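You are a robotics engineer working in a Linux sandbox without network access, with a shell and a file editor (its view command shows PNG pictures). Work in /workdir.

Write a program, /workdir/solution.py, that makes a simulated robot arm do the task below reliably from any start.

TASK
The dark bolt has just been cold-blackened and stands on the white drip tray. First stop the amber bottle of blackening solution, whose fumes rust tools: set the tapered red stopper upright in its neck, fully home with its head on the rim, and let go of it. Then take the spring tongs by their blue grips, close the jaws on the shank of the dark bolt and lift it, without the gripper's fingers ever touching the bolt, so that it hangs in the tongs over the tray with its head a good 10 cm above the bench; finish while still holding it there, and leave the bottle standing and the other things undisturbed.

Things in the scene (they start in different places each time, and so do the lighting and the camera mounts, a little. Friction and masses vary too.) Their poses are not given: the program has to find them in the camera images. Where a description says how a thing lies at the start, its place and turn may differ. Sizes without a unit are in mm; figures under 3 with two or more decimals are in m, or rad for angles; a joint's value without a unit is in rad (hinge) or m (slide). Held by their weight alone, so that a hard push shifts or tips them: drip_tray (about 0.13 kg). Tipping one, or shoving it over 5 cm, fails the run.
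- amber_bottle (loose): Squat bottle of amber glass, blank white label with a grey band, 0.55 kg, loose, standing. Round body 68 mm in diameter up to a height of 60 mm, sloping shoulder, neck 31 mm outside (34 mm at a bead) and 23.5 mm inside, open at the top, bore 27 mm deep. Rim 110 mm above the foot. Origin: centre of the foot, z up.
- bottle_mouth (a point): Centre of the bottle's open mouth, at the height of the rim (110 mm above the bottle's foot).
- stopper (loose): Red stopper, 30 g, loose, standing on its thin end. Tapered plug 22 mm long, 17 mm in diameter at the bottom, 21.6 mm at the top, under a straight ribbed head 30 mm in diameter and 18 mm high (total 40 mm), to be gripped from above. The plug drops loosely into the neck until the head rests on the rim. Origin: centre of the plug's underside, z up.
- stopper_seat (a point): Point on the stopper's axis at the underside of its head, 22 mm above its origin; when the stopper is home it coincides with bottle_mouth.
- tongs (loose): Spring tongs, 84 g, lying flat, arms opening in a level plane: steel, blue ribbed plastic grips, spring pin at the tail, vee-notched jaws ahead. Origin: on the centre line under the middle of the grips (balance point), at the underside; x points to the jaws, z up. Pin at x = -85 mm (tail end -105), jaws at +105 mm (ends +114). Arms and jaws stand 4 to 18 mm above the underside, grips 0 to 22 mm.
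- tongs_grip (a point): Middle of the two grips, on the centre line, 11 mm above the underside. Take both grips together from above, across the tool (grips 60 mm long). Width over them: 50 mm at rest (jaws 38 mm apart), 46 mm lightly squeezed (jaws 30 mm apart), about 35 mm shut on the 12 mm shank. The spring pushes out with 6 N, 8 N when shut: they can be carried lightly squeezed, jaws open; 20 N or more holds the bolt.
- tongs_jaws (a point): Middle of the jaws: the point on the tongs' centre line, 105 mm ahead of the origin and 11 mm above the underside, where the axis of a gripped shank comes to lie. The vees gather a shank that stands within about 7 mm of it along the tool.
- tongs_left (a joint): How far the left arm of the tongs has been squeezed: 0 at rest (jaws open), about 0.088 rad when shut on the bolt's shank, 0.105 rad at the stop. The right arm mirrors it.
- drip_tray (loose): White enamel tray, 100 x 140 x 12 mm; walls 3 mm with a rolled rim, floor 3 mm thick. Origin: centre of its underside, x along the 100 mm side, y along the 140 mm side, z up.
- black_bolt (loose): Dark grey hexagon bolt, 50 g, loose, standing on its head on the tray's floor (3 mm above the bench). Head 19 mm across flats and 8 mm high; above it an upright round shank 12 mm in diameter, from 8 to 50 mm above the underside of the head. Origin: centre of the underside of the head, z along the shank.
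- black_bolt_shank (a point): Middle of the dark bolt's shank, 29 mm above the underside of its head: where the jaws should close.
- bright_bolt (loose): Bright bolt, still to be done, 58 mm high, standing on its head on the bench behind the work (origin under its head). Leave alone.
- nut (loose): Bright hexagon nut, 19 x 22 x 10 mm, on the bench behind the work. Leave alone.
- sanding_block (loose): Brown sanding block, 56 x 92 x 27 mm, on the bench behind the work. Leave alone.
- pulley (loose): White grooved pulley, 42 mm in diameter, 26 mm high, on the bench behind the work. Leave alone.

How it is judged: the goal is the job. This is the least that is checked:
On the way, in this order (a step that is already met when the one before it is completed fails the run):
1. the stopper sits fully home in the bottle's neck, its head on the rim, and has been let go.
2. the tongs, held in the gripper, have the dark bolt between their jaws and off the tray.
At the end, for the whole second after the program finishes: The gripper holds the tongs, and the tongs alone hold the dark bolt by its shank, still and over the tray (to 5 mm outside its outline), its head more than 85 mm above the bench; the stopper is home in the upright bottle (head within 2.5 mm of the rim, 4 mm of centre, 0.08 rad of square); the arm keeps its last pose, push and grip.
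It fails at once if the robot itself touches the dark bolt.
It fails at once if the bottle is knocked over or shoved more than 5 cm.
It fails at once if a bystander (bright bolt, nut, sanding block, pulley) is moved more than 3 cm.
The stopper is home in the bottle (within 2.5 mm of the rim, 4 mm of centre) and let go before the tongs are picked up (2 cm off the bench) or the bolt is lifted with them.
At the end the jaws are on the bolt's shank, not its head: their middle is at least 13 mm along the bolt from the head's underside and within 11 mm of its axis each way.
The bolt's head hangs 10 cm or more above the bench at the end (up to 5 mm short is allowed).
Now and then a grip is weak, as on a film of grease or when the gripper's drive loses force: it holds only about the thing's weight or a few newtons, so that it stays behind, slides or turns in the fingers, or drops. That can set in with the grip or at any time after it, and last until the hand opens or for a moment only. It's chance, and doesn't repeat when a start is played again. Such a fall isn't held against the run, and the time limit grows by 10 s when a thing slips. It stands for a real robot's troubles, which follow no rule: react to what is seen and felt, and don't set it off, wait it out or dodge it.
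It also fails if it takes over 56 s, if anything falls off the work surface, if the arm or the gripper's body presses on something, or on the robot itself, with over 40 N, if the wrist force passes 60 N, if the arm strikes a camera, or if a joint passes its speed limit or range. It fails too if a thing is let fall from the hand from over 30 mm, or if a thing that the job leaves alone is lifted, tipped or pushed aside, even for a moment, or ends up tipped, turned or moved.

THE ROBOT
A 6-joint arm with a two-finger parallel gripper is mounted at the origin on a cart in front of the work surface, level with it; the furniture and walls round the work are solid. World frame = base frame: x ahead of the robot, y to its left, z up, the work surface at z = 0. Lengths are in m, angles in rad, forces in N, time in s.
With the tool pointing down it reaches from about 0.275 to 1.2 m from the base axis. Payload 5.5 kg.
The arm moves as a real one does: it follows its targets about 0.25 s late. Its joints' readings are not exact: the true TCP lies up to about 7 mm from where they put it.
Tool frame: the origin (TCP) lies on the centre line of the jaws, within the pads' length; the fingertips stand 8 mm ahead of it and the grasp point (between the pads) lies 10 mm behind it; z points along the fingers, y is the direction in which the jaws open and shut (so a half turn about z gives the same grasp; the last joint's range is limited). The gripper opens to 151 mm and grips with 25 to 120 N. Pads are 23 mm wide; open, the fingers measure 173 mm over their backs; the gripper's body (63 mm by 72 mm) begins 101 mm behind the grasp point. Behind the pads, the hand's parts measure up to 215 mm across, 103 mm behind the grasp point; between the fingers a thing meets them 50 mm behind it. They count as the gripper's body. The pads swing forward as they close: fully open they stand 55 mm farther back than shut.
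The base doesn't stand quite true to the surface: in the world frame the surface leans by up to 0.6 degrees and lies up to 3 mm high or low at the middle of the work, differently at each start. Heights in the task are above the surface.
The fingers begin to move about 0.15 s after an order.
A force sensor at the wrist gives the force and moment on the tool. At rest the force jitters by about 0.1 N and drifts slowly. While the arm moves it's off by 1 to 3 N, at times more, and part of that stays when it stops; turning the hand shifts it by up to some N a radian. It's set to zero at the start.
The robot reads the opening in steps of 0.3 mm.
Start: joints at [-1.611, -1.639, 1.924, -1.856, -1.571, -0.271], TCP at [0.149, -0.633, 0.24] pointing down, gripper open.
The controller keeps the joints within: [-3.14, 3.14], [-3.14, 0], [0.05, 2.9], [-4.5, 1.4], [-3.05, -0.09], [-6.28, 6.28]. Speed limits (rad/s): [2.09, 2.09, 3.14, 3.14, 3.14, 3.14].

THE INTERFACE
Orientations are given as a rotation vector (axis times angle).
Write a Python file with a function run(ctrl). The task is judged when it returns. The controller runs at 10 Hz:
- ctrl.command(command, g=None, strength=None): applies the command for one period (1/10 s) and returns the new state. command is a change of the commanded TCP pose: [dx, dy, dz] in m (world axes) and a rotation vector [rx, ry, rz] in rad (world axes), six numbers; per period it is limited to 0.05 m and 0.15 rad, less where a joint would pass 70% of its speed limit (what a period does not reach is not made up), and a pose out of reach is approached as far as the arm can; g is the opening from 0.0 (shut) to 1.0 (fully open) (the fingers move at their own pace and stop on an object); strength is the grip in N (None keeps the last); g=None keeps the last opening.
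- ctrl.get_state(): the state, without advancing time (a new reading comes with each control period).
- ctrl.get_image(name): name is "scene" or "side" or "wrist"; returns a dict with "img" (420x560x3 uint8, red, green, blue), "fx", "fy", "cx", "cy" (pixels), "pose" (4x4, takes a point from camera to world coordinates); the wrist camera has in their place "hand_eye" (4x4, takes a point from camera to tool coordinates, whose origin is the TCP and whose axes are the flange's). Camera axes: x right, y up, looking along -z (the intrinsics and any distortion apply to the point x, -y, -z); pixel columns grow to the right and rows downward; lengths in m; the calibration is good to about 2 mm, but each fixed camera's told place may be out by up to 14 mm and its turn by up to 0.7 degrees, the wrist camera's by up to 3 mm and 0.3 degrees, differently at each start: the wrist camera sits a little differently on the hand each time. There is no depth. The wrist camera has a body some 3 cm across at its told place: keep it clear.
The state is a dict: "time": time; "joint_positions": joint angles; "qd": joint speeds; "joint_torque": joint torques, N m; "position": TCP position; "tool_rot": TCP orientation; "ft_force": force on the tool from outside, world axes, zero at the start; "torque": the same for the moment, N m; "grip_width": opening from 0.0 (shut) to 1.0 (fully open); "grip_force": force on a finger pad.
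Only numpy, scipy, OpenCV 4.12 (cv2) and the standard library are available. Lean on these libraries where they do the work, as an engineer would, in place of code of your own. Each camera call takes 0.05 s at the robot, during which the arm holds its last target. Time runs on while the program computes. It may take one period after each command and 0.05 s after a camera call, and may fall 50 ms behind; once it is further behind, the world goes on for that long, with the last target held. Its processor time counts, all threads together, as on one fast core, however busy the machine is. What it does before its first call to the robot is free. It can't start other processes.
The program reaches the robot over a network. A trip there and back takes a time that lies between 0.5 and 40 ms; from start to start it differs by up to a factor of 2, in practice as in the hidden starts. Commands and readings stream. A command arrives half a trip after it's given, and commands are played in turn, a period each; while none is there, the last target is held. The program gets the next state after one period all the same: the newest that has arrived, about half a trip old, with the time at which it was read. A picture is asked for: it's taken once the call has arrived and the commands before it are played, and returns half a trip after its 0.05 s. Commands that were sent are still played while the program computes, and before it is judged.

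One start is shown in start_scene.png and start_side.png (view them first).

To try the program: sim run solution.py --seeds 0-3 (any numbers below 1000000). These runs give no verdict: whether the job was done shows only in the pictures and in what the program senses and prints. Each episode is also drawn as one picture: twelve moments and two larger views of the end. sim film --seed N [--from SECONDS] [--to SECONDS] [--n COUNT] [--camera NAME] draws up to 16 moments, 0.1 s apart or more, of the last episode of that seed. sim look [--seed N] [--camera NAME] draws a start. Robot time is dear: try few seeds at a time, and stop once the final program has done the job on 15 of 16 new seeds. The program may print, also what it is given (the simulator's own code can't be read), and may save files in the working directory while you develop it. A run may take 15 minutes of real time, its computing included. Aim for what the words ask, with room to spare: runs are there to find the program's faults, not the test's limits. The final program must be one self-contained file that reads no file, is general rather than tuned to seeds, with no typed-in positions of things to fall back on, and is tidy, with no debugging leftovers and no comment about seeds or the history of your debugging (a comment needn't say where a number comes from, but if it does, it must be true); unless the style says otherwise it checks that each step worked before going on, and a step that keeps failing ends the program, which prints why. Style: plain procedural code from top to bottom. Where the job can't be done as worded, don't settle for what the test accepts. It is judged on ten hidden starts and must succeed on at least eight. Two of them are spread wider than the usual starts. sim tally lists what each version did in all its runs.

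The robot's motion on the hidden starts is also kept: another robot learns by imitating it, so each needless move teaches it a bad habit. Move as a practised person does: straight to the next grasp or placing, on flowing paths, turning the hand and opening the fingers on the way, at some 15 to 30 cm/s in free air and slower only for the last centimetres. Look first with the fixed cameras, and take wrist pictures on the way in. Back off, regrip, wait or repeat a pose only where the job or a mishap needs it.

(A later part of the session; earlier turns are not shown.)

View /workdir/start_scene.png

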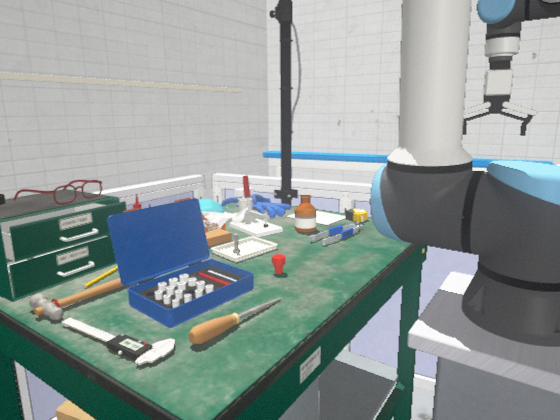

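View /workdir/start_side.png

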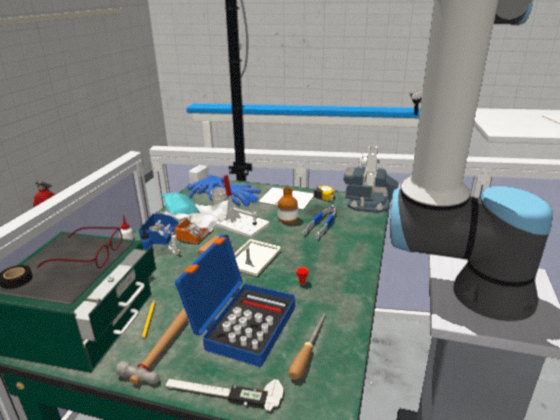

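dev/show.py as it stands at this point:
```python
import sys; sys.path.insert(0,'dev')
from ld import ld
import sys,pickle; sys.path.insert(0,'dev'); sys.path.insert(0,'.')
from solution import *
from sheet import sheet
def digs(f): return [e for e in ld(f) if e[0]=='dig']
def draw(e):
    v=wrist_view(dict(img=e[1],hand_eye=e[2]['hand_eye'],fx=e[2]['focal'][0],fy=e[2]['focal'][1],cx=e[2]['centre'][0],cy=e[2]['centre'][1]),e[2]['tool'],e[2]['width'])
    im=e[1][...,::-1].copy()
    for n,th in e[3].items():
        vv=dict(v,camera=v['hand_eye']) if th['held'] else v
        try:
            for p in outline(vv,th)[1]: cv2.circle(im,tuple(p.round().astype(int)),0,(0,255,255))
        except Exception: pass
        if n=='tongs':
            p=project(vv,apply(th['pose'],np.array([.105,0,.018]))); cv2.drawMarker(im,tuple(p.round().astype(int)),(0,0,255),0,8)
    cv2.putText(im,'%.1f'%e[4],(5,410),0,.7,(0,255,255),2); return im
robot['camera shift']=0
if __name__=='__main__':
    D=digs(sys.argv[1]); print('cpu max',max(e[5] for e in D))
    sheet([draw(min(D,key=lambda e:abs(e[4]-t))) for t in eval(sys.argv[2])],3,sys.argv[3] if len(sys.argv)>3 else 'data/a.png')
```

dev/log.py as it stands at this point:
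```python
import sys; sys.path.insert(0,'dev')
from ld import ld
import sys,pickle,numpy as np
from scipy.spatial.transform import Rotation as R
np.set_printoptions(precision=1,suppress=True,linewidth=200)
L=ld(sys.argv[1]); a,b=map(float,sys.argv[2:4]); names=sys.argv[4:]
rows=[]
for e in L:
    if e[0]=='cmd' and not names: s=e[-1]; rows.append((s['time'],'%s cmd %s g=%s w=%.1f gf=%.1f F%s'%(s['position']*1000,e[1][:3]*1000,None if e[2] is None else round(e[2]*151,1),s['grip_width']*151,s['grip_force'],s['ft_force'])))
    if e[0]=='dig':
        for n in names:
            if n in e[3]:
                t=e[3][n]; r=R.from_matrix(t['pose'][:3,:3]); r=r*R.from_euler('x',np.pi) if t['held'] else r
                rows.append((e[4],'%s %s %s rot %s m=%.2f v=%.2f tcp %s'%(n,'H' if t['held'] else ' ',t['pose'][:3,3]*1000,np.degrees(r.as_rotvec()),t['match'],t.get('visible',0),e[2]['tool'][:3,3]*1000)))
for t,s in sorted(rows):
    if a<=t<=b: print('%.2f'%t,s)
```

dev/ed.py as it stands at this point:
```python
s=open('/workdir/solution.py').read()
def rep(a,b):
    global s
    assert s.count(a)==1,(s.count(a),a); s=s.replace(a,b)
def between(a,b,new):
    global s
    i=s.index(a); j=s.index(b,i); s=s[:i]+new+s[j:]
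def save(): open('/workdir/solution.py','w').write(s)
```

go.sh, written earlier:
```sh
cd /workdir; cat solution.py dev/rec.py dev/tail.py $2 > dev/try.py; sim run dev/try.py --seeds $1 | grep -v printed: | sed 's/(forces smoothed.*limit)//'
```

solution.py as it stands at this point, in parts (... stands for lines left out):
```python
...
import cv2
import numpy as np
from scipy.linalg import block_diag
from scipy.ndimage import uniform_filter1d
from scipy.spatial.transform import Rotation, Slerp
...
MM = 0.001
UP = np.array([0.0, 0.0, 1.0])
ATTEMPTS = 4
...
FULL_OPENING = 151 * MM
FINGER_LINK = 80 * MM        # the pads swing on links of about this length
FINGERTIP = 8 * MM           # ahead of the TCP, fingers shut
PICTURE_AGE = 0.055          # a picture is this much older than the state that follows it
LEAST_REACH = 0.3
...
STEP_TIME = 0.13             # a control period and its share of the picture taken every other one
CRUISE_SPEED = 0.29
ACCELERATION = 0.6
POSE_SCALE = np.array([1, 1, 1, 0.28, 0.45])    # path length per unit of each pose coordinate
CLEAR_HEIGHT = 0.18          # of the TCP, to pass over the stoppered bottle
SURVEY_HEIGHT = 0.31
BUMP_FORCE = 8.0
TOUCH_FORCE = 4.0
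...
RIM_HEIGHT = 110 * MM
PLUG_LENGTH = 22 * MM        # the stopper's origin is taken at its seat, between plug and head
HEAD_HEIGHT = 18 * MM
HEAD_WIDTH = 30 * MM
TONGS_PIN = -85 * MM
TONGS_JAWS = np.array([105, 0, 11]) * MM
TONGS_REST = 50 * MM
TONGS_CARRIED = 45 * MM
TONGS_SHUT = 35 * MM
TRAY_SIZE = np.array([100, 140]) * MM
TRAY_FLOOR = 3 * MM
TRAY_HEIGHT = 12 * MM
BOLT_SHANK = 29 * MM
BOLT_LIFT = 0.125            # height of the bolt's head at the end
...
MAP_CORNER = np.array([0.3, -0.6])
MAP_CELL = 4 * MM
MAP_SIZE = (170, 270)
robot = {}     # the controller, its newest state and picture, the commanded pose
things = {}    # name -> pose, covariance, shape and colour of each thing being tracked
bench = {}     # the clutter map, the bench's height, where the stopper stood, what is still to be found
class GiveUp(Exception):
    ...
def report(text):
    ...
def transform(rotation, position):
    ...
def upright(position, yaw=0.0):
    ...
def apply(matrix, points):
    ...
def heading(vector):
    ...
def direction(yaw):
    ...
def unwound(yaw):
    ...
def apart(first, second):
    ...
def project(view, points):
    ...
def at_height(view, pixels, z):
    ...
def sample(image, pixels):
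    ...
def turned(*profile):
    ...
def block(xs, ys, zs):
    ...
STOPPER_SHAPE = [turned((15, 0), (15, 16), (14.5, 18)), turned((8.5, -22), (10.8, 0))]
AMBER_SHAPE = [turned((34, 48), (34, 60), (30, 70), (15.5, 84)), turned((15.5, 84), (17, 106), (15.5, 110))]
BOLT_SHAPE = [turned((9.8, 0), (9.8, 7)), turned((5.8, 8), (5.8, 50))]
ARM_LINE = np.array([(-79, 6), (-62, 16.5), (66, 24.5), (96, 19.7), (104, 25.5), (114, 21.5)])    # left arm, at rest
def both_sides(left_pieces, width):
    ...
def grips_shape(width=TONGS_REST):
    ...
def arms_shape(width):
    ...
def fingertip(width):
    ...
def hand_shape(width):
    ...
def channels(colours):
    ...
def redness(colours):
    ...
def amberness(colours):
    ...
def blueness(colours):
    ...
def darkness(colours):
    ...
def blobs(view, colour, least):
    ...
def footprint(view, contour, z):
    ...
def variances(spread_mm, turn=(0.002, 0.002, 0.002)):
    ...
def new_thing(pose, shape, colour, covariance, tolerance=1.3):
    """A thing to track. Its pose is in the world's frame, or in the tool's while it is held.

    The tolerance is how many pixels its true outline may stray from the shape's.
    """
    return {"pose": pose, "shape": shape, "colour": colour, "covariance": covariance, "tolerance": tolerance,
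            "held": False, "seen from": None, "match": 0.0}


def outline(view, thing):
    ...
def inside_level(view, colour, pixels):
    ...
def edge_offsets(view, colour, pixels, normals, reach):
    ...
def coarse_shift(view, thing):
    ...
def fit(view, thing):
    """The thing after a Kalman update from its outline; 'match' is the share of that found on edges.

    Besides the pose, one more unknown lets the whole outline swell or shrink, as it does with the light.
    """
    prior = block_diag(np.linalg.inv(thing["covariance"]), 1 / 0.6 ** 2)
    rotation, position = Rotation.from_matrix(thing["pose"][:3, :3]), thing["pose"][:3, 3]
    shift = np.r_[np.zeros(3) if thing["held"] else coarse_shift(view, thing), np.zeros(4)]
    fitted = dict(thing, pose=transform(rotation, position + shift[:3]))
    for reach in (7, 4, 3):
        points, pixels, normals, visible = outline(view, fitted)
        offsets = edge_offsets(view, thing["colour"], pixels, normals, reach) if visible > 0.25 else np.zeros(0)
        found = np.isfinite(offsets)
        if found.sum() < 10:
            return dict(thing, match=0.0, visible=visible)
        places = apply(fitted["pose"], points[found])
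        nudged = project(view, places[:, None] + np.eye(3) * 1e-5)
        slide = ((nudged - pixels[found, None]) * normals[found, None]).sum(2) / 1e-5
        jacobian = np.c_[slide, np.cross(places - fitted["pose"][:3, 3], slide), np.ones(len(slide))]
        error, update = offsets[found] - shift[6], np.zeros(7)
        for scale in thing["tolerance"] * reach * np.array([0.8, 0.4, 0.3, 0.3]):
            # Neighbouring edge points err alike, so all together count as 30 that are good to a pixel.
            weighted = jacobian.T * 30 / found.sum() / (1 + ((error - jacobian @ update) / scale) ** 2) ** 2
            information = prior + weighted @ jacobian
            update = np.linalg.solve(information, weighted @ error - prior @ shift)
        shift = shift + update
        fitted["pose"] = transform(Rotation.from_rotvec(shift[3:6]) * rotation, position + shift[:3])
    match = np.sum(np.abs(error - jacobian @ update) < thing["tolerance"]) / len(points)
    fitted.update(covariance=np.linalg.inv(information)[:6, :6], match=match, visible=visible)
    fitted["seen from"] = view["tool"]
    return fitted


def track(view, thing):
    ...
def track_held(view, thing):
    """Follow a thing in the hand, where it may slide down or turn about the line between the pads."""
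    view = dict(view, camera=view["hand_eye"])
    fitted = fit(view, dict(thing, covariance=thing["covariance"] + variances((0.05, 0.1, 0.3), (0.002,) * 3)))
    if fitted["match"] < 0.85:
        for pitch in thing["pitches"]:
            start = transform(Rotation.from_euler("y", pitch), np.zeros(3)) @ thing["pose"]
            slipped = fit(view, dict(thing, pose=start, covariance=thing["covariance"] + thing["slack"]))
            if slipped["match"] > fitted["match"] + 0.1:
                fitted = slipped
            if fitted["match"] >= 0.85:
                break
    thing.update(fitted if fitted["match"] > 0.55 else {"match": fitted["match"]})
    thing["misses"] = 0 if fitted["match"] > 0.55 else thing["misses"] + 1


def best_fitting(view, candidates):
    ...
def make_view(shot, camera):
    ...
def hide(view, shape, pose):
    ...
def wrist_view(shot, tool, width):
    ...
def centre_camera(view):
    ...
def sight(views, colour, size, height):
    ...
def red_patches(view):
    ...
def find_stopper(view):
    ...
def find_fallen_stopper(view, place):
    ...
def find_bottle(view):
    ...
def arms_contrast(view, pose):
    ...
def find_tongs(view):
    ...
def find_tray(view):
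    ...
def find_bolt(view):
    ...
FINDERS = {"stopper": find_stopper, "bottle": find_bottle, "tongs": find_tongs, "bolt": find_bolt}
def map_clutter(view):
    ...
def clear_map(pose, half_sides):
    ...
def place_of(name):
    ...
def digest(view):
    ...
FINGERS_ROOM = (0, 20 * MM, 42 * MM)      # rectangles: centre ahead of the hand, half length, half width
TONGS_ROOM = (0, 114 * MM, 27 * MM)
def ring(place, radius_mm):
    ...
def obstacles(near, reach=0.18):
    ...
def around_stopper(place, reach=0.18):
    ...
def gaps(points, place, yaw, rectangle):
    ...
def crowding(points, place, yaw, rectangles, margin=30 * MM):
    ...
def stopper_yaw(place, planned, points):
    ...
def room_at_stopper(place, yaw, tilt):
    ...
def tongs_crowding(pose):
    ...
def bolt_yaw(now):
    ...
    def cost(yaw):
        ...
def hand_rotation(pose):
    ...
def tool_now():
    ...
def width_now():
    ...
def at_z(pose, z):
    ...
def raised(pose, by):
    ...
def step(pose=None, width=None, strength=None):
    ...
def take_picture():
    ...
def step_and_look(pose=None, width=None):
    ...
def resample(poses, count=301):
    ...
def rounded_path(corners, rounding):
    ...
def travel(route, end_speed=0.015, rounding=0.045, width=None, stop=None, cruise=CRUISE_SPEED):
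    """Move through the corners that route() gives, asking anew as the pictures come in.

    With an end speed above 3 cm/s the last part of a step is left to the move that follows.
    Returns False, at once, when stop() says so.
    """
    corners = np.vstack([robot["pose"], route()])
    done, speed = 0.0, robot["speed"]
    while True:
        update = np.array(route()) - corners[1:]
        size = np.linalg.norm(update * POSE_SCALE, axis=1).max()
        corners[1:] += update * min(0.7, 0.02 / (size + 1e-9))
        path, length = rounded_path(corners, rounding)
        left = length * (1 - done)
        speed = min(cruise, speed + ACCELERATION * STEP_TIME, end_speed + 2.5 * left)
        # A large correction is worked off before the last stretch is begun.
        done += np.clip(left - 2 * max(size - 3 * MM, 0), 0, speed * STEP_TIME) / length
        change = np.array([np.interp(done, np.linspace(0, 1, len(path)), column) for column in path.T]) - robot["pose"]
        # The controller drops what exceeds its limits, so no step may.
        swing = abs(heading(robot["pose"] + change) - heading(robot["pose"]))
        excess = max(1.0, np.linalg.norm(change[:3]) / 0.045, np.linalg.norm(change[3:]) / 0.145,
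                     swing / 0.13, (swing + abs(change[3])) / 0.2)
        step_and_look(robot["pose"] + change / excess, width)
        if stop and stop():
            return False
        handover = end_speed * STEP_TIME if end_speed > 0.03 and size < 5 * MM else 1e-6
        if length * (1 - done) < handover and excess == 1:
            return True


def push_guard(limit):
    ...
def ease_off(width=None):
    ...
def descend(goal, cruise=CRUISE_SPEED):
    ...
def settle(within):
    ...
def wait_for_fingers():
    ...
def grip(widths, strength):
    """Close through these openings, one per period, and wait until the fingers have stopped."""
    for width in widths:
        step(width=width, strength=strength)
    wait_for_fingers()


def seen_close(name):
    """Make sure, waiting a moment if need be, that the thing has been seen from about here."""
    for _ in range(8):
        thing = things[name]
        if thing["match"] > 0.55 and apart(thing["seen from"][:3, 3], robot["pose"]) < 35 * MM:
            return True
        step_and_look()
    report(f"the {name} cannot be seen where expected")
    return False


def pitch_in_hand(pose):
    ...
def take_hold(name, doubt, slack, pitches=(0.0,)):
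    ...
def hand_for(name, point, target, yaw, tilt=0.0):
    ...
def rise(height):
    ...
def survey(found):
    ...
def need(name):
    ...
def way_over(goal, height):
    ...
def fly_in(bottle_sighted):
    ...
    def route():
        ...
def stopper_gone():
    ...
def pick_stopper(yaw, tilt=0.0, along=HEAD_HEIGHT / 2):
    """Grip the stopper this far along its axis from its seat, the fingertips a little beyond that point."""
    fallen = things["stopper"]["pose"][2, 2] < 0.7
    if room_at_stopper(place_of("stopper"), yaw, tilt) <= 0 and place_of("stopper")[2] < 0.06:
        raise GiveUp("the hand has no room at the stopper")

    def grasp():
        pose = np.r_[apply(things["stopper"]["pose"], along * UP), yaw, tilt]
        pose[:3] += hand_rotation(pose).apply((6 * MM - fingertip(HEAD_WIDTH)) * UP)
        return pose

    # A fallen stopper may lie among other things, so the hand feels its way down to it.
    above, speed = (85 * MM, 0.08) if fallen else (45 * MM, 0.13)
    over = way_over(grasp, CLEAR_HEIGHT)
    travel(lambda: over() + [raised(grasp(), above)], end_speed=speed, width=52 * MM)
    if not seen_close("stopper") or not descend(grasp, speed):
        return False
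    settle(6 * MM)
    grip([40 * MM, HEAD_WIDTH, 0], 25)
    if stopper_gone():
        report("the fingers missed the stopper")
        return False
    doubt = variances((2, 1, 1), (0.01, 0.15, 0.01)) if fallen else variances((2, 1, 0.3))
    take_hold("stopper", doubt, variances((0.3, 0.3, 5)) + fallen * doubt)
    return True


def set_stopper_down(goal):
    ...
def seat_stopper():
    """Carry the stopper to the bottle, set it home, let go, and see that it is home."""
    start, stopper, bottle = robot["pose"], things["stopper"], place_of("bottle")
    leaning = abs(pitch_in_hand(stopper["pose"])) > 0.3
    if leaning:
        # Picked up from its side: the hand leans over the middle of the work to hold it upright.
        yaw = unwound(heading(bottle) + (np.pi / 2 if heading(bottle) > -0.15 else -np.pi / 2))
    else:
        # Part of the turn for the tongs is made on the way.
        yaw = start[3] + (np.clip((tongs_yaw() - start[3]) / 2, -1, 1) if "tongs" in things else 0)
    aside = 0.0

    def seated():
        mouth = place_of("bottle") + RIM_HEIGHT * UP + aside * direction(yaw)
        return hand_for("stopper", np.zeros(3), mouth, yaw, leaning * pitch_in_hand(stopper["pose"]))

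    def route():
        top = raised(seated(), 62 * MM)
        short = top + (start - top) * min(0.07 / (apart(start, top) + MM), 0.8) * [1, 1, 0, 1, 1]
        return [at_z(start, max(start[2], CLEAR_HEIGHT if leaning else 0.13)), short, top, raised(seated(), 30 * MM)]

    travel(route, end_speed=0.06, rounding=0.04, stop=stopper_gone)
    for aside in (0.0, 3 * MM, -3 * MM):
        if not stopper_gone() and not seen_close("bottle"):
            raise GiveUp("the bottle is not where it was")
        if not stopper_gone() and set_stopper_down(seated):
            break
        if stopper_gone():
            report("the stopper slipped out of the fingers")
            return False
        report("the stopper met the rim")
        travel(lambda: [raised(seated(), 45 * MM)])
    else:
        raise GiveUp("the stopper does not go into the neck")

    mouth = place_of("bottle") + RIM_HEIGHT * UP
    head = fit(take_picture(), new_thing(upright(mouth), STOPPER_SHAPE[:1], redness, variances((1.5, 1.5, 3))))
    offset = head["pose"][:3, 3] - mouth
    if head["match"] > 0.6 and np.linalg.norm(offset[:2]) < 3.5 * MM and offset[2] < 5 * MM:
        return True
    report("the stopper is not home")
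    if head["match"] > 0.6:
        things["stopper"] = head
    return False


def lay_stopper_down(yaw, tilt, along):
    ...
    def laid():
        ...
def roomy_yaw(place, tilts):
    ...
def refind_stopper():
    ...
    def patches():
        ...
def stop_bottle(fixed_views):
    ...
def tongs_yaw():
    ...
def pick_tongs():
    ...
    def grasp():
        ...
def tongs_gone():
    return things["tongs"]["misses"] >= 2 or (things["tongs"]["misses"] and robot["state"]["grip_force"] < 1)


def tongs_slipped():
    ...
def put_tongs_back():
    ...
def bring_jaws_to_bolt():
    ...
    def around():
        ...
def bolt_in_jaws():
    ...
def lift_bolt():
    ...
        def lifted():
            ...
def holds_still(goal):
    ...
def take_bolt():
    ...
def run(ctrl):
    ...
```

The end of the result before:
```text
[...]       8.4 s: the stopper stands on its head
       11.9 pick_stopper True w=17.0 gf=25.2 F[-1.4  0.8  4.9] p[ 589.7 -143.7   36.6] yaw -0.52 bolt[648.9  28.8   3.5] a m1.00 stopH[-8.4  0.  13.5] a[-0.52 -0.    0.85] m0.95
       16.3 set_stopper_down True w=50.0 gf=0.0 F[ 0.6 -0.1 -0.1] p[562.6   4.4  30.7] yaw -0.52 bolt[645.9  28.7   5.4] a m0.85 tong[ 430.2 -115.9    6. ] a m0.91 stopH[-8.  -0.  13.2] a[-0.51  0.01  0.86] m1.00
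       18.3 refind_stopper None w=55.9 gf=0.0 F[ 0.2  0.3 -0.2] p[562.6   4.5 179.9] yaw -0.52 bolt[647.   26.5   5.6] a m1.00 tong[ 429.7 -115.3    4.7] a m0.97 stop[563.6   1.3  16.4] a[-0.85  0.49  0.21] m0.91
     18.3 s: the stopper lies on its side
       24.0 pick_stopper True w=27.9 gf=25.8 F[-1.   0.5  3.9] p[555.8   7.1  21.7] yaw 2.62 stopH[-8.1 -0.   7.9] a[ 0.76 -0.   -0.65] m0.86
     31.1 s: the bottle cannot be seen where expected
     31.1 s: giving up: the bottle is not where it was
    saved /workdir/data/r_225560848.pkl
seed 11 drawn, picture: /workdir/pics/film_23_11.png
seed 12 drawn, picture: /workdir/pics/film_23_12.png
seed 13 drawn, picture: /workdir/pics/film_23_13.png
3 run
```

```bash
cd /workdir; python3 dev/show.py data/r_225504052.pkl "[11.9,13,13.6,14,14.4,14.7,15,15.3,15.9]"; python3 dev/log.py data/r_225504052.pkl 11.5 16 bottle stopper
```

View /workdir/data/a.png

```text
cpu max 0.03570645699999997
11.70 bottle   [ 467.9 -280.6    5.2] rot [-0.  -0.  -0.1] m=0.00 v=0.45 tcp [ 576.9 -125.9   21.8]
11.70 stopper H [-8.1 -0.1  8.4] rot [  0.1 -49.    0.1] m=1.00 v=0.53 tcp [ 576.9 -125.9   21.8]
11.96 bottle   [ 467.9 -280.6    5.2] rot [-0.  -0.  -0.1] m=0.00 v=0.45 tcp [ 576.6 -125.7   24.7]
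11.96 stopper H [-8.1 -0.1  8.5] rot [  0.2 -48.7   0.1] m=1.00 v=0.52 tcp [ 576.6 -125.7   24.7]
12.22 bottle   [ 467.9 -280.6    5.2] rot [-0.  -0.  -0.1] m=0.00 v=0.45 tcp [ 576.8 -125.8   55.5]
12.22 stopper H [-8.1 -0.1  8.5] rot [  0.2 -48.6   0.1] m=1.00 v=0.52 tcp [ 576.8 -125.8   55.5]
12.49 bottle   [ 467.9 -280.6    5.2] rot [-0.  -0.  -0.1] m=0.00 v=0.45 tcp [ 577.3 -126.9  117.7]
12.49 stopper H [-8.1 -0.   8.7] rot [  0.2 -48.5   0.1] m=1.00 v=0.52 tcp [ 577.3 -126.9  117.7]
12.76 bottle   [ 468.2 -280.1    5. ] rot [-0.1 -0.  -0.1] m=0.97 v=0.49 tcp [ 571.6 -135.3  168.6]
12.76 stopper H [-8.2 -0.   8.9] rot [  0.2 -48.4   0.1] m=1.00 v=0.54 tcp [ 571.6 -135.3  168.6]
13.03 bottle   [ 468.3 -280.3    4.9] rot [-0.1 -0.  -0.1] m=0.95 v=0.76 tcp [ 560.5 -149.6  180.4]
13.03 stopper H [-8.2 -0.   9.1] rot [  0.3 -48.4   0.1] m=1.00 v=0.56 tcp [ 560.5 -149.6  180.4]
13.28 bottle   [ 469.5 -279.6    5. ] rot [-0.1  0.  -0.1] m=0.92 v=1.00 tcp [ 549.6 -164.8  183.1]
13.28 stopper H [-8.2 -0.   9.1] rot [  0.3 -48.4   0.1] m=1.00 v=0.56 tcp [ 549.6 -164.8  183.1]
13.55 bottle   [ 469.1 -279.9    4.8] rot [-0.1  0.  -0.1] m=1.00 v=1.00 tcp [ 538.1 -181.1  184.5]
13.55 stopper H [-8.2 -0.   9.1] rot [  0.3 -48.3   0.2] m=1.00 v=0.56 tcp [ 538.1 -181.1  184.5]
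13.82 bottle   [ 469.4 -279.9    4.9] rot [-0.1  0.  -0.1] m=1.00 v=1.00 tcp [ 526.9 -197.2  185.8]
13.82 stopper H [-8.2 -0.   9.1] rot [  0.4 -48.4   0.2] m=1.00 v=0.56 tcp [ 526.9 -197.2  185.8]
14.08 bottle   [ 469.8 -279.8    4.9] rot [-0.1  0.  -0.1] m=1.00 v=1.00 tcp [ 515.4 -213.4  187. ]
14.08 stopper H [-8.2 -0.   9.1] rot [  0.4 -48.3   0.2] m=1.00 v=0.56 tcp [ 515.4 -213.4  187. ]
14.35 bottle   [ 470.2 -279.5    4.9] rot [-0.1  0.  -0.1] m=1.00 v=0.73 tcp [ 503.7 -229.4  187.4]
14.35 stopper H [-8.2  0.   9.1] rot [  0.3 -48.4   0.1] m=1.00 v=0.56 tcp [ 503.7 -229.4  187.4]
14.61 bottle   [ 470.9 -278.9    4.8] rot [-0.1  0.  -0.1] m=1.00 v=0.42 tcp [ 492.6 -244.9  187.5]
14.61 stopper H [-8.3 -0.   9.1] rot [  0.3 -48.4   0.2] m=0.97 v=0.56 tcp [ 492.6 -244.9  187.5]
14.88 bottle   [ 470.9 -278.9    4.8] rot [-0.1  0.  -0.1] m=0.00 v=0.42 tcp [ 481.2 -260.8  187.3]
14.88 stopper H [-8.3 -0.   9.3] rot [  0.3 -48.3   0.1] m=1.00 v=0.56 tcp [ 481.2 -260.8  187.3]
15.14 bottle   [ 470.9 -278.9    4.8] rot [-0.1  0.  -0.1] m=0.00 v=0.42 tcp [ 474.4 -272.6  178.6]
15.14 stopper H [-8.3 -0.   9.4] rot [  0.3 -48.3   0.1] m=1.00 v=0.57 tcp [ 474.4 -272.6  178.6]
15.41 bottle   [ 470.9 -278.9    4.8] rot [-0.1  0.  -0.1] m=0.00 v=0.42 tcp [ 472.  -276.8  161.6]
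15.41 stopper H [-8.3 -0.   9.4] rot [  0.3 -48.2   0.1] m=1.00 v=0.56 tcp [ 472.  -276.8  161.6]
15.68 bottle   [ 470.9 -278.9    4.8] rot [-0.1  0.  -0.1] m=0.00 v=0.42 tcp [ 471.6 -277.5  157.7]
15.68 stopper H [-8.3  0.   9.1] rot [  0.2 -48.2   0.1] m=1.00 v=0.57 tcp [ 471.6 -277.5  157.7]
15.94 bottle   [ 470.9 -278.9    4.8] rot [-0.1  0.  -0.1] m=0.00 v=0.42 tcp [ 471.6 -277.7  157.2]
15.94 stopper H [-10.3  -0.2   7.6] rot [  0.1 -47.9   0.1] m=1.00 v=0.51 tcp [ 471.6 -277.7  157.2]
```

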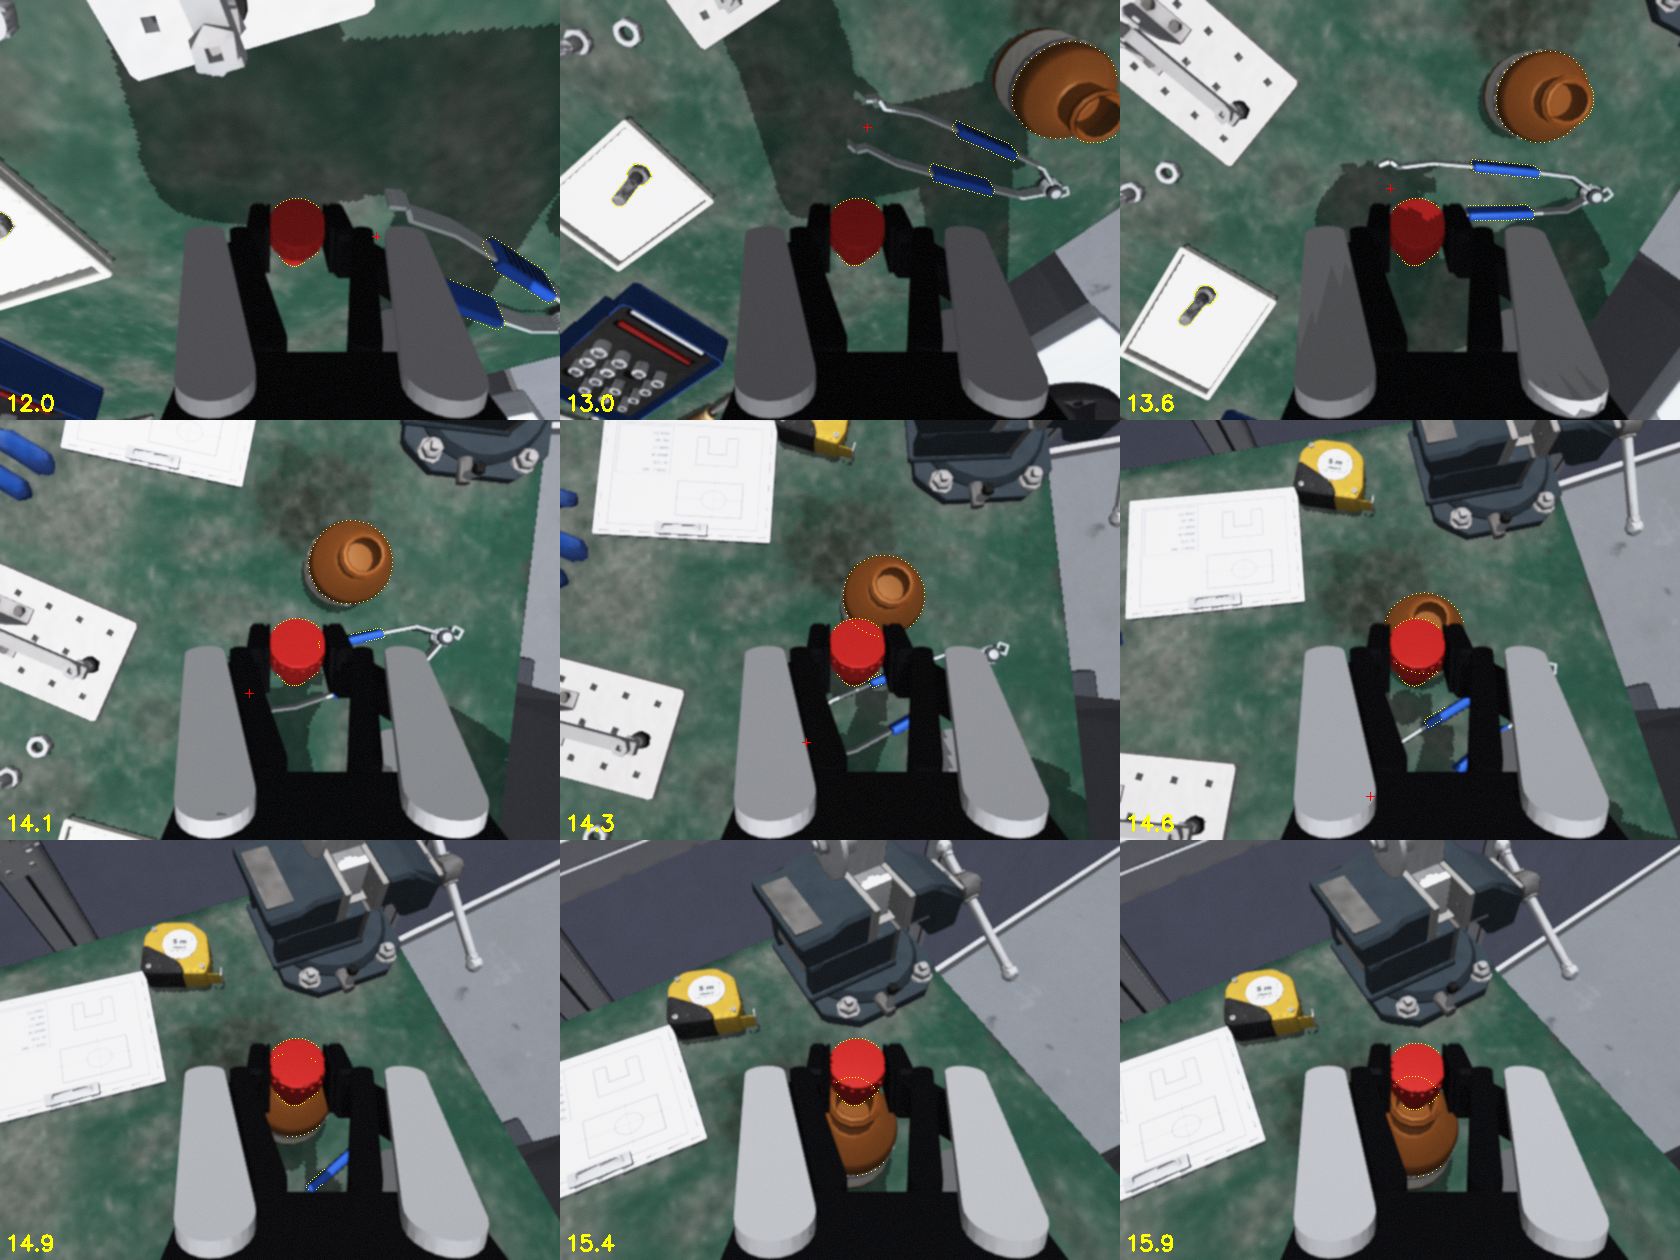

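```bash
cd /workdir/dev; python3 - <<'E'
from ed import *
rep('''        return [at_z(start, max(start[2], CLEAR_HEIGHT if leaning else 0.13)), short, top, raised(seated(), 30 * MM)]
''','''        if leaning:
            # Leaning, the hand hides the bottle once it is over it, so it comes in from where it can see it.
            short = top - np.r_[0.1 * direction(yaw), 0, 0]
        return [at_z(start, max(start[2], CLEAR_HEIGHT if leaning else 0.13)), short, top, raised(seated(), 30 * MM)]
''')
rep('''    for aside in (0.0, 3 * MM, -3 * MM):
        if not stopper_gone() and not seen_close("bottle"):
            raise GiveUp("the bottle is not where it was")
''','''    if not stopper_gone() and not seen_close("bottle", 0.12 if leaning else 35 * MM):
        raise GiveUp("the bottle is not where it was")
    for aside in (0.0, 3 * MM, -3 * MM):
''')
between('def seen_close','        step_and_look()','''def seen_close(name, within=35 * MM):
    """Make sure, waiting a moment if need be, that the thing has just been seen from about here."""
    for _ in range(8):
        seen_from = things[name]["seen from"][:3, 3]
        if apart(seen_from, robot["pose"]) < within and robot["state"]["time"] - things[name]["seen at"] < 1.5:
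            return True
''')
rep('''    fitted["seen from"] = view["tool"]
''','''    fitted.update({"seen from": view["tool"], "seen at": robot["state"]["time"]})
''')
rep('''            "held": False, "seen from": None, "match": 0.0}''','''            "held": False, "match": 0.0}''')
rep('''    if fitted["match"] < 0.85:
''','''    if fitted["match"] < 0.75:
''')
rep('variances((0.3, 0.3, 5)) + fallen * doubt','variances((0.3, 0.3, 5), (0.002, 0.1 if fallen else 0.002, 0.002))')
rep('''        if stop and stop():
            return False''','''        if stop and stop():
            robot["speed"] = 0.0
            return False''')
rep('''    return things["tongs"]["misses"] >= 2 or (things["tongs"]["misses"] and robot["state"]["grip_force"] < 1)''','''    return things["tongs"]["misses"] >= 2 or (robot["state"]["grip_force"] < 0.3 and width_now() < TONGS_REST - 3 * MM)''')
save()
E
cd ..; cat > dev/inj_tongs.py <<'E'

_cmd=Rec.command; _F={'n':0}
def _c(s,cmd,g=None,strength=None):
    mode=_F.setdefault('mode',None)
    if things.get('tongs',{}).get('held'):
        if _F['n']==0 and robot['state']['position'][2]>ZTRIG: _F['n']=1; g=54/151; print('INJECT')
        elif 0<_F['n']<4:
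            _F['n']+=1
            if _F['n']==4: g=45/151
    return _cmd(s,cmd,g,strength)
Rec.command=_c
E
(echo "ZTRIG=0.0"; cat dev/inj_tongs.py dev/inj_stopper.py | sed '/^_cmd=Rec.command; _F={.n.:0}$/!b' ) >/dev/null
sed 's/_F/_G/g; s/_cmd/_cmd2/g; s/_c\b/_c2/g' dev/inj_stopper.py > /tmp/i2.py
(echo "ZTRIG=0.0"; cat dev/inj_tongs.py /tmp/i2.py) > /tmp/i.py; bash dev/go.sh 11-12 /tmp/i.py;  (echo "ZTRIG=0.07"; cat dev/inj_tongs.py /tmp/i2.py) > /tmp/i.py; bash dev/go.sh 13-14 /tmp/i.py
```

```text
seed 11: stopped at 31.12 s: the force at the wrist passed 60 N (31.12 s)
  peaks : {'wrist_N': 62.2, 'joint_speed': 0.57}
       5.4 pick_stopper True w=28.2 gf=24.7 F[-3.1  0.2 10.4] p[440.6  79.3  31. ] yaw -1.34 stopH[-0.2  0.  10.3] a[ 0. -0. -1.] m1.00 bott[560.7  63.   -1.5] a m0.96
    INJECT
      6.9 s: the stopper slipped out of the fingers
       9.2 refind_stopper None w=55.9 gf=0.0 F[ 0.  -0.7  0.7] p[403.4 104.  180.1] yaw -1.62 bott[559.3  62.9  -0.1] a m0.96 stop[395.4  76.9  14.7] a[-0.97  0.14  0.18] m1.00
      9.2 s: the stopper lies on its side
       13.4 pick_stopper True w=27.4 gf=24.9 F[-1.4  1.   4. ] p[387.8  75.1  22.4] yaw -3.29 bolt[ 561.5 -113.7    6.2] a m0.80 tong[ 435.9 -102.     2.3] a m1.00 stopH[-6.2  0.   7.7] a[ 0.84 -0.   -0.54] m0.84
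       24.1 set_stopper_down True w=50.0 gf=0.0 F[0.  0.  0.2] p[560.1  50.6 123.2] yaw 1.68 stopH[-7.4 -0.2 14.9] a[ 0.77  0.01 -0.64] m0.92
     24.2 s: the stopper is home
       30.2 pick_tongs True w=45.3 gf=7.2 F[-1.8  1.3 14.1] p[ 436.3 -102.8   11.4] yaw -1.91 bolt[ 561.2 -114.2    4. ] a m1.00 tongH[-0.2  0.  11.1] a0.0 m0.97
    INJECT
     30.4 s: the tongs slipped
       30.4 bring_jaws_to_bolt False w=48.9 gf=5.9 F[-0.3  0.6 -1.7] p[ 435.4 -102.1   13.4] yaw -1.91 bolt[ 561.8 -113.8    3.4] a m1.00 tongH[-0.8  0.  11.3] a0.0 m0.95
    saved /workdir/data/r_225760218.pkl
seed 12: stopped at 23.39 s: the force at the wrist passed 60 N (23.39 s)
  peaks : {'wrist_N': 61.89, 'joint_speed': 0.47}
       5.0 pick_stopper True w=28.2 gf=24.6 F[-4.6  1.2 12.1] p[541.4  -6.8  35.7] yaw -1.34 stopH[-0.2  0.  10.2] a[ 0. -0. -1.] m0.96 bolt[670.5  23.7   5.6] a m1.00
    INJECT
      6.3 s: the stopper slipped out of the fingers
       8.3 refind_stopper None w=55.9 gf=0.0 F[-0.6 -0.3 -0.4] p[ 543.5 -105.4  180.1] yaw -0.63 tong[ 446.6 -195.3    5. ] a m0.95 bott[ 468.3 -281.7    4.8] a m1.00 bolt[669.4  23.9   5.3] a m1.00 stop[ 569.3 -120.1   18.2] a[ 0.8  -0.56  0.21] m0.91
      8.3 s: the stopper lies on its side
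       11.5 pick_stopper True w=27.9 gf=25.6 F[-1.1 -0.2  4.8] p[ 576.9 -125.9   21.8] yaw -0.62 tong[ 446.  -195.3    4.6] a m0.91 stopH[-8.2 -0.   8.2] a[ 0.75 -0.   -0.67] m0.89
       17.5 set_stopper_down True w=50.0 gf=0.0 F[-1.  -0.   0.1] p[ 471.  -277.5  121.4] yaw -2.11 stopH[-8.3 -0.   9.3] a[ 0.75  0.   -0.67] m1.00
     17.6 s: the stopper is home
       22.4 pick_tongs True w=45.3 gf=7.6 F[-2.5  1.7 14.8] p[ 447.6 -195.7   19.5] yaw 0.38 tongH[-0.1 -0.  13.9] a-0.0 m0.96
    INJECT
     22.7 s: the tongs slipped
       22.7 bring_jaws_to_bolt False w=53.9 gf=0.0 F[-0.1  0.2 -1.4] p[ 446.8 -194.9   23.5] yaw 0.38 tongH[-0.   0.1 14. ] a-0.0 m0.95
    saved /workdir/data/r_225705290.pkl
seed 11 drawn, picture: /workdir/pics/film_25_11.png
seed 12 drawn, picture: /workdir/pics/film_25_12.png
2 run
seed 13: ran (47.43 s, 0.28 s of it while the program computed)
  peaks : {'wrist_N': 18.17, 'joint_speed': 0.46}
       5.2 pick_stopper True w=28.2 gf=24.7 F[-2.4  1.   9.4] p[552.   11.4  35. ] yaw -1.34 bolt[648.5  28.2   4.1] a m1.00 stopH[-0.1  0.   9.9] a[ 0. -0. -1.] m0.88
    INJECT
      6.5 s: the stopper slipped out of the fingers
       8.4 refind_stopper None w=55.9 gf=0.0 F[0.9 0.5 0.2] p[ 564.6 -131.6  180. ] yaw -0.60 bott[ 523.  -305.3    3.8] a m1.00 bolt[647.3  27.5   3.6] a m1.00 tong[ 430.7 -115.5    6.2] a m1.00 stop[ 588.9 -144.    19.6] a[-0.  0. -1.] m1.00
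      8.4 s: the stopper stands on its head
       11.9 pick_stopper True w=17.0 gf=25.3 F[-1.4  0.8  4.8] p[ 589.7 -143.7   36.7] yaw -0.52 bolt[648.9  28.8   3.4] a m1.00 stopH[-8.4  0.  13.5] a[-0.52 -0.    0.85] m0.97
       16.3 set_stopper_down True w=50.0 gf=0.0 F[ 0.6 -0.1 -0.1] p[562.6   4.4  30.7] yaw -0.52 bolt[645.9  28.8   5.3] a m0.85 tong[ 430.2 -115.8    6. ] a m0.91 stopH[-8.  -0.  13.3] a[-0.51  0.01  0.86] m0.95
       18.3 refind_stopper None w=55.9 gf=0.0 F[ 0.2  0.3 -0.1] p[562.6   4.5 179.9] yaw -0.52 bolt[647.   26.5   5.6] a m1.00 tong[ 429.7 -115.3    4.7] a m0.97 stop[563.5   1.4  16.4] a[-0.85  0.49  0.22] m0.92
     18.3 s: the stopper lies on its side
       24.0 pick_stopper True w=27.9 gf=25.8 F[-1.   0.5  4. ] p[555.7   7.2  21.6] yaw 2.62 stopH[-8.1 -0.   7.9] a[ 0.76 -0.   -0.65] m0.89
       32.0 set_stopper_down True w=50.0 gf=0.0 F[0.9 0.4 0.3] p[ 525.5 -300.9  125.1] yaw -2.10 stopH[-8.5  0.1  9.9] a[ 0.75 -0.   -0.66] m1.00
     32.0 s: the stopper is home
       37.4 pick_tongs True w=45.3 gf=7.9 F[-1.2  2.1 17.4] p[ 431.4 -115.2   17.5] yaw 1.02 tongH[ 0.1 -0.  11.2] a0.0 m0.97
    INJECT
     38.4 s: the tongs slipped
       38.4 bring_jaws_to_bolt False w=53.9 gf=0.0 F[ 0.4 -0.5  0.5] p[ 487.8 -101.2  117.7] yaw 1.07 tongH[-0.7 -0.  12.1] a0.0 m0.95
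     39.4 s: looking for the tongs
       41.6 pick_tongs True w=45.3 gf=8.0 F[-1.4  1.3 17.6] p[520.2 -83.8  18.1] yaw 1.07 tongH[-0.1 -0.  11.3] a-0.0 m0.97
       43.7 bring_jaws_to_bolt True w=45.3 gf=5.9 F[ 0.3  0.5 -1.4] p[598.8 -65.   44.2] yaw 1.08 bolt[647.4  27.3   5. ] a m0.93 tongH[-1.  -0.  13.6] a-0.0 m0.95
       46.0 lift_bolt True w=32.7 gf=41.9 F[ 1.  -0.4 -1.3] p[599.  -64.7 160.7] yaw 1.08 tongH[-1.2 -0.2 13.3] a0.0 m0.95
     46.0 s: the bolt hangs in the tongs over the tray
    saved /workdir/data/r_225908776.pkl
seed 14: ran (33.3 s, 0.16 s of it while the program computed)
  peaks : {'wrist_N': 17.12, 'joint_speed': 0.36}
       5.2 pick_stopper True w=28.2 gf=24.5 F[-4.   1.  12.4] p[491.6  42.   33. ] yaw -1.34 stopH[0.  0.  9.8] a[ 0. -0. -1.] m0.89
    INJECT
      6.7 s: the stopper slipped out of the fingers
       8.8 refind_stopper None w=55.9 gf=0.0 F[-0.   0.2  0.1] p[580.5 -57.8 180.1] yaw -1.61 tong[ 499.2 -170.     2.6] a m0.99 stop[584.4 -77.   16. ] a[ 0.9  -0.38  0.23] m0.98
      8.8 s: the stopper lies on its side
       12.7 pick_stopper True w=27.9 gf=25.7 F[-0.   0.3  3.9] p[591.8 -81.4  20.5] yaw -0.40 tong[ 496.9 -170.7    3.4] a m1.00 bolt[676.5  28.2   6. ] a m0.98 stopH[-8.2 -0.   8.1] a[ 0.75 -0.   -0.67] m0.85
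       18.3 set_stopper_down True w=50.0 gf=0.0 F[-0.3 -0.2 -0.4] p[ 571.6 -242.7  124.9] yaw -1.98 stopH[-8.3  0.   9.1] a[ 0.74  0.   -0.67] m1.00
     18.4 s: the stopper is home
       21.8 pick_tongs True w=45.3 gf=7.7 F[-1.6  2.2 16. ] p[ 501.  -170.5   17.9] yaw -1.95 tongH[-0.2  0.  14.2] a-0.0 m0.97
    INJECT
     22.8 s: the tongs slipped
       22.8 bring_jaws_to_bolt False w=53.9 gf=0.0 F[ 0.5 -0.4  0.9] p[ 505.6 -159.8  150.4] yaw -1.67 tongH[-0.5 -0.  14.9] a-0.0 m0.96
     23.8 s: looking for the tongs
       25.9 pick_tongs True w=45.3 gf=7.7 F[-2.6  2.6 16.9] p[ 492.1 -169.9   14.9] yaw -1.92 tongH[-0.1  0.  11. ] a-0.0 m0.97
       29.6 bring_jaws_to_bolt True w=45.3 gf=6.0 F[-0.   0.2 -0.5] p[578.5  58.1  40.9] yaw -0.31 bolt[677.8  26.1   5.3] a m0.97 tongH[-0.9  0.1 13.2] a0.0 m0.95
       31.8 lift_bolt True w=32.7 gf=42.4 F[ 0.3  0.9 -1.5] p[578.6  57.7 157.5] yaw -0.31 tongH[-1.  -0.1 12.4] a0.0 m0.99
     31.8 s: the bolt hangs in the tongs over the tray
    saved /workdir/data/r_225858751.pkl
seed 13 drawn, picture: /workdir/pics/film_27_13.png
seed 14 drawn, picture: /workdir/pics/film_27_14.png
2 run
```

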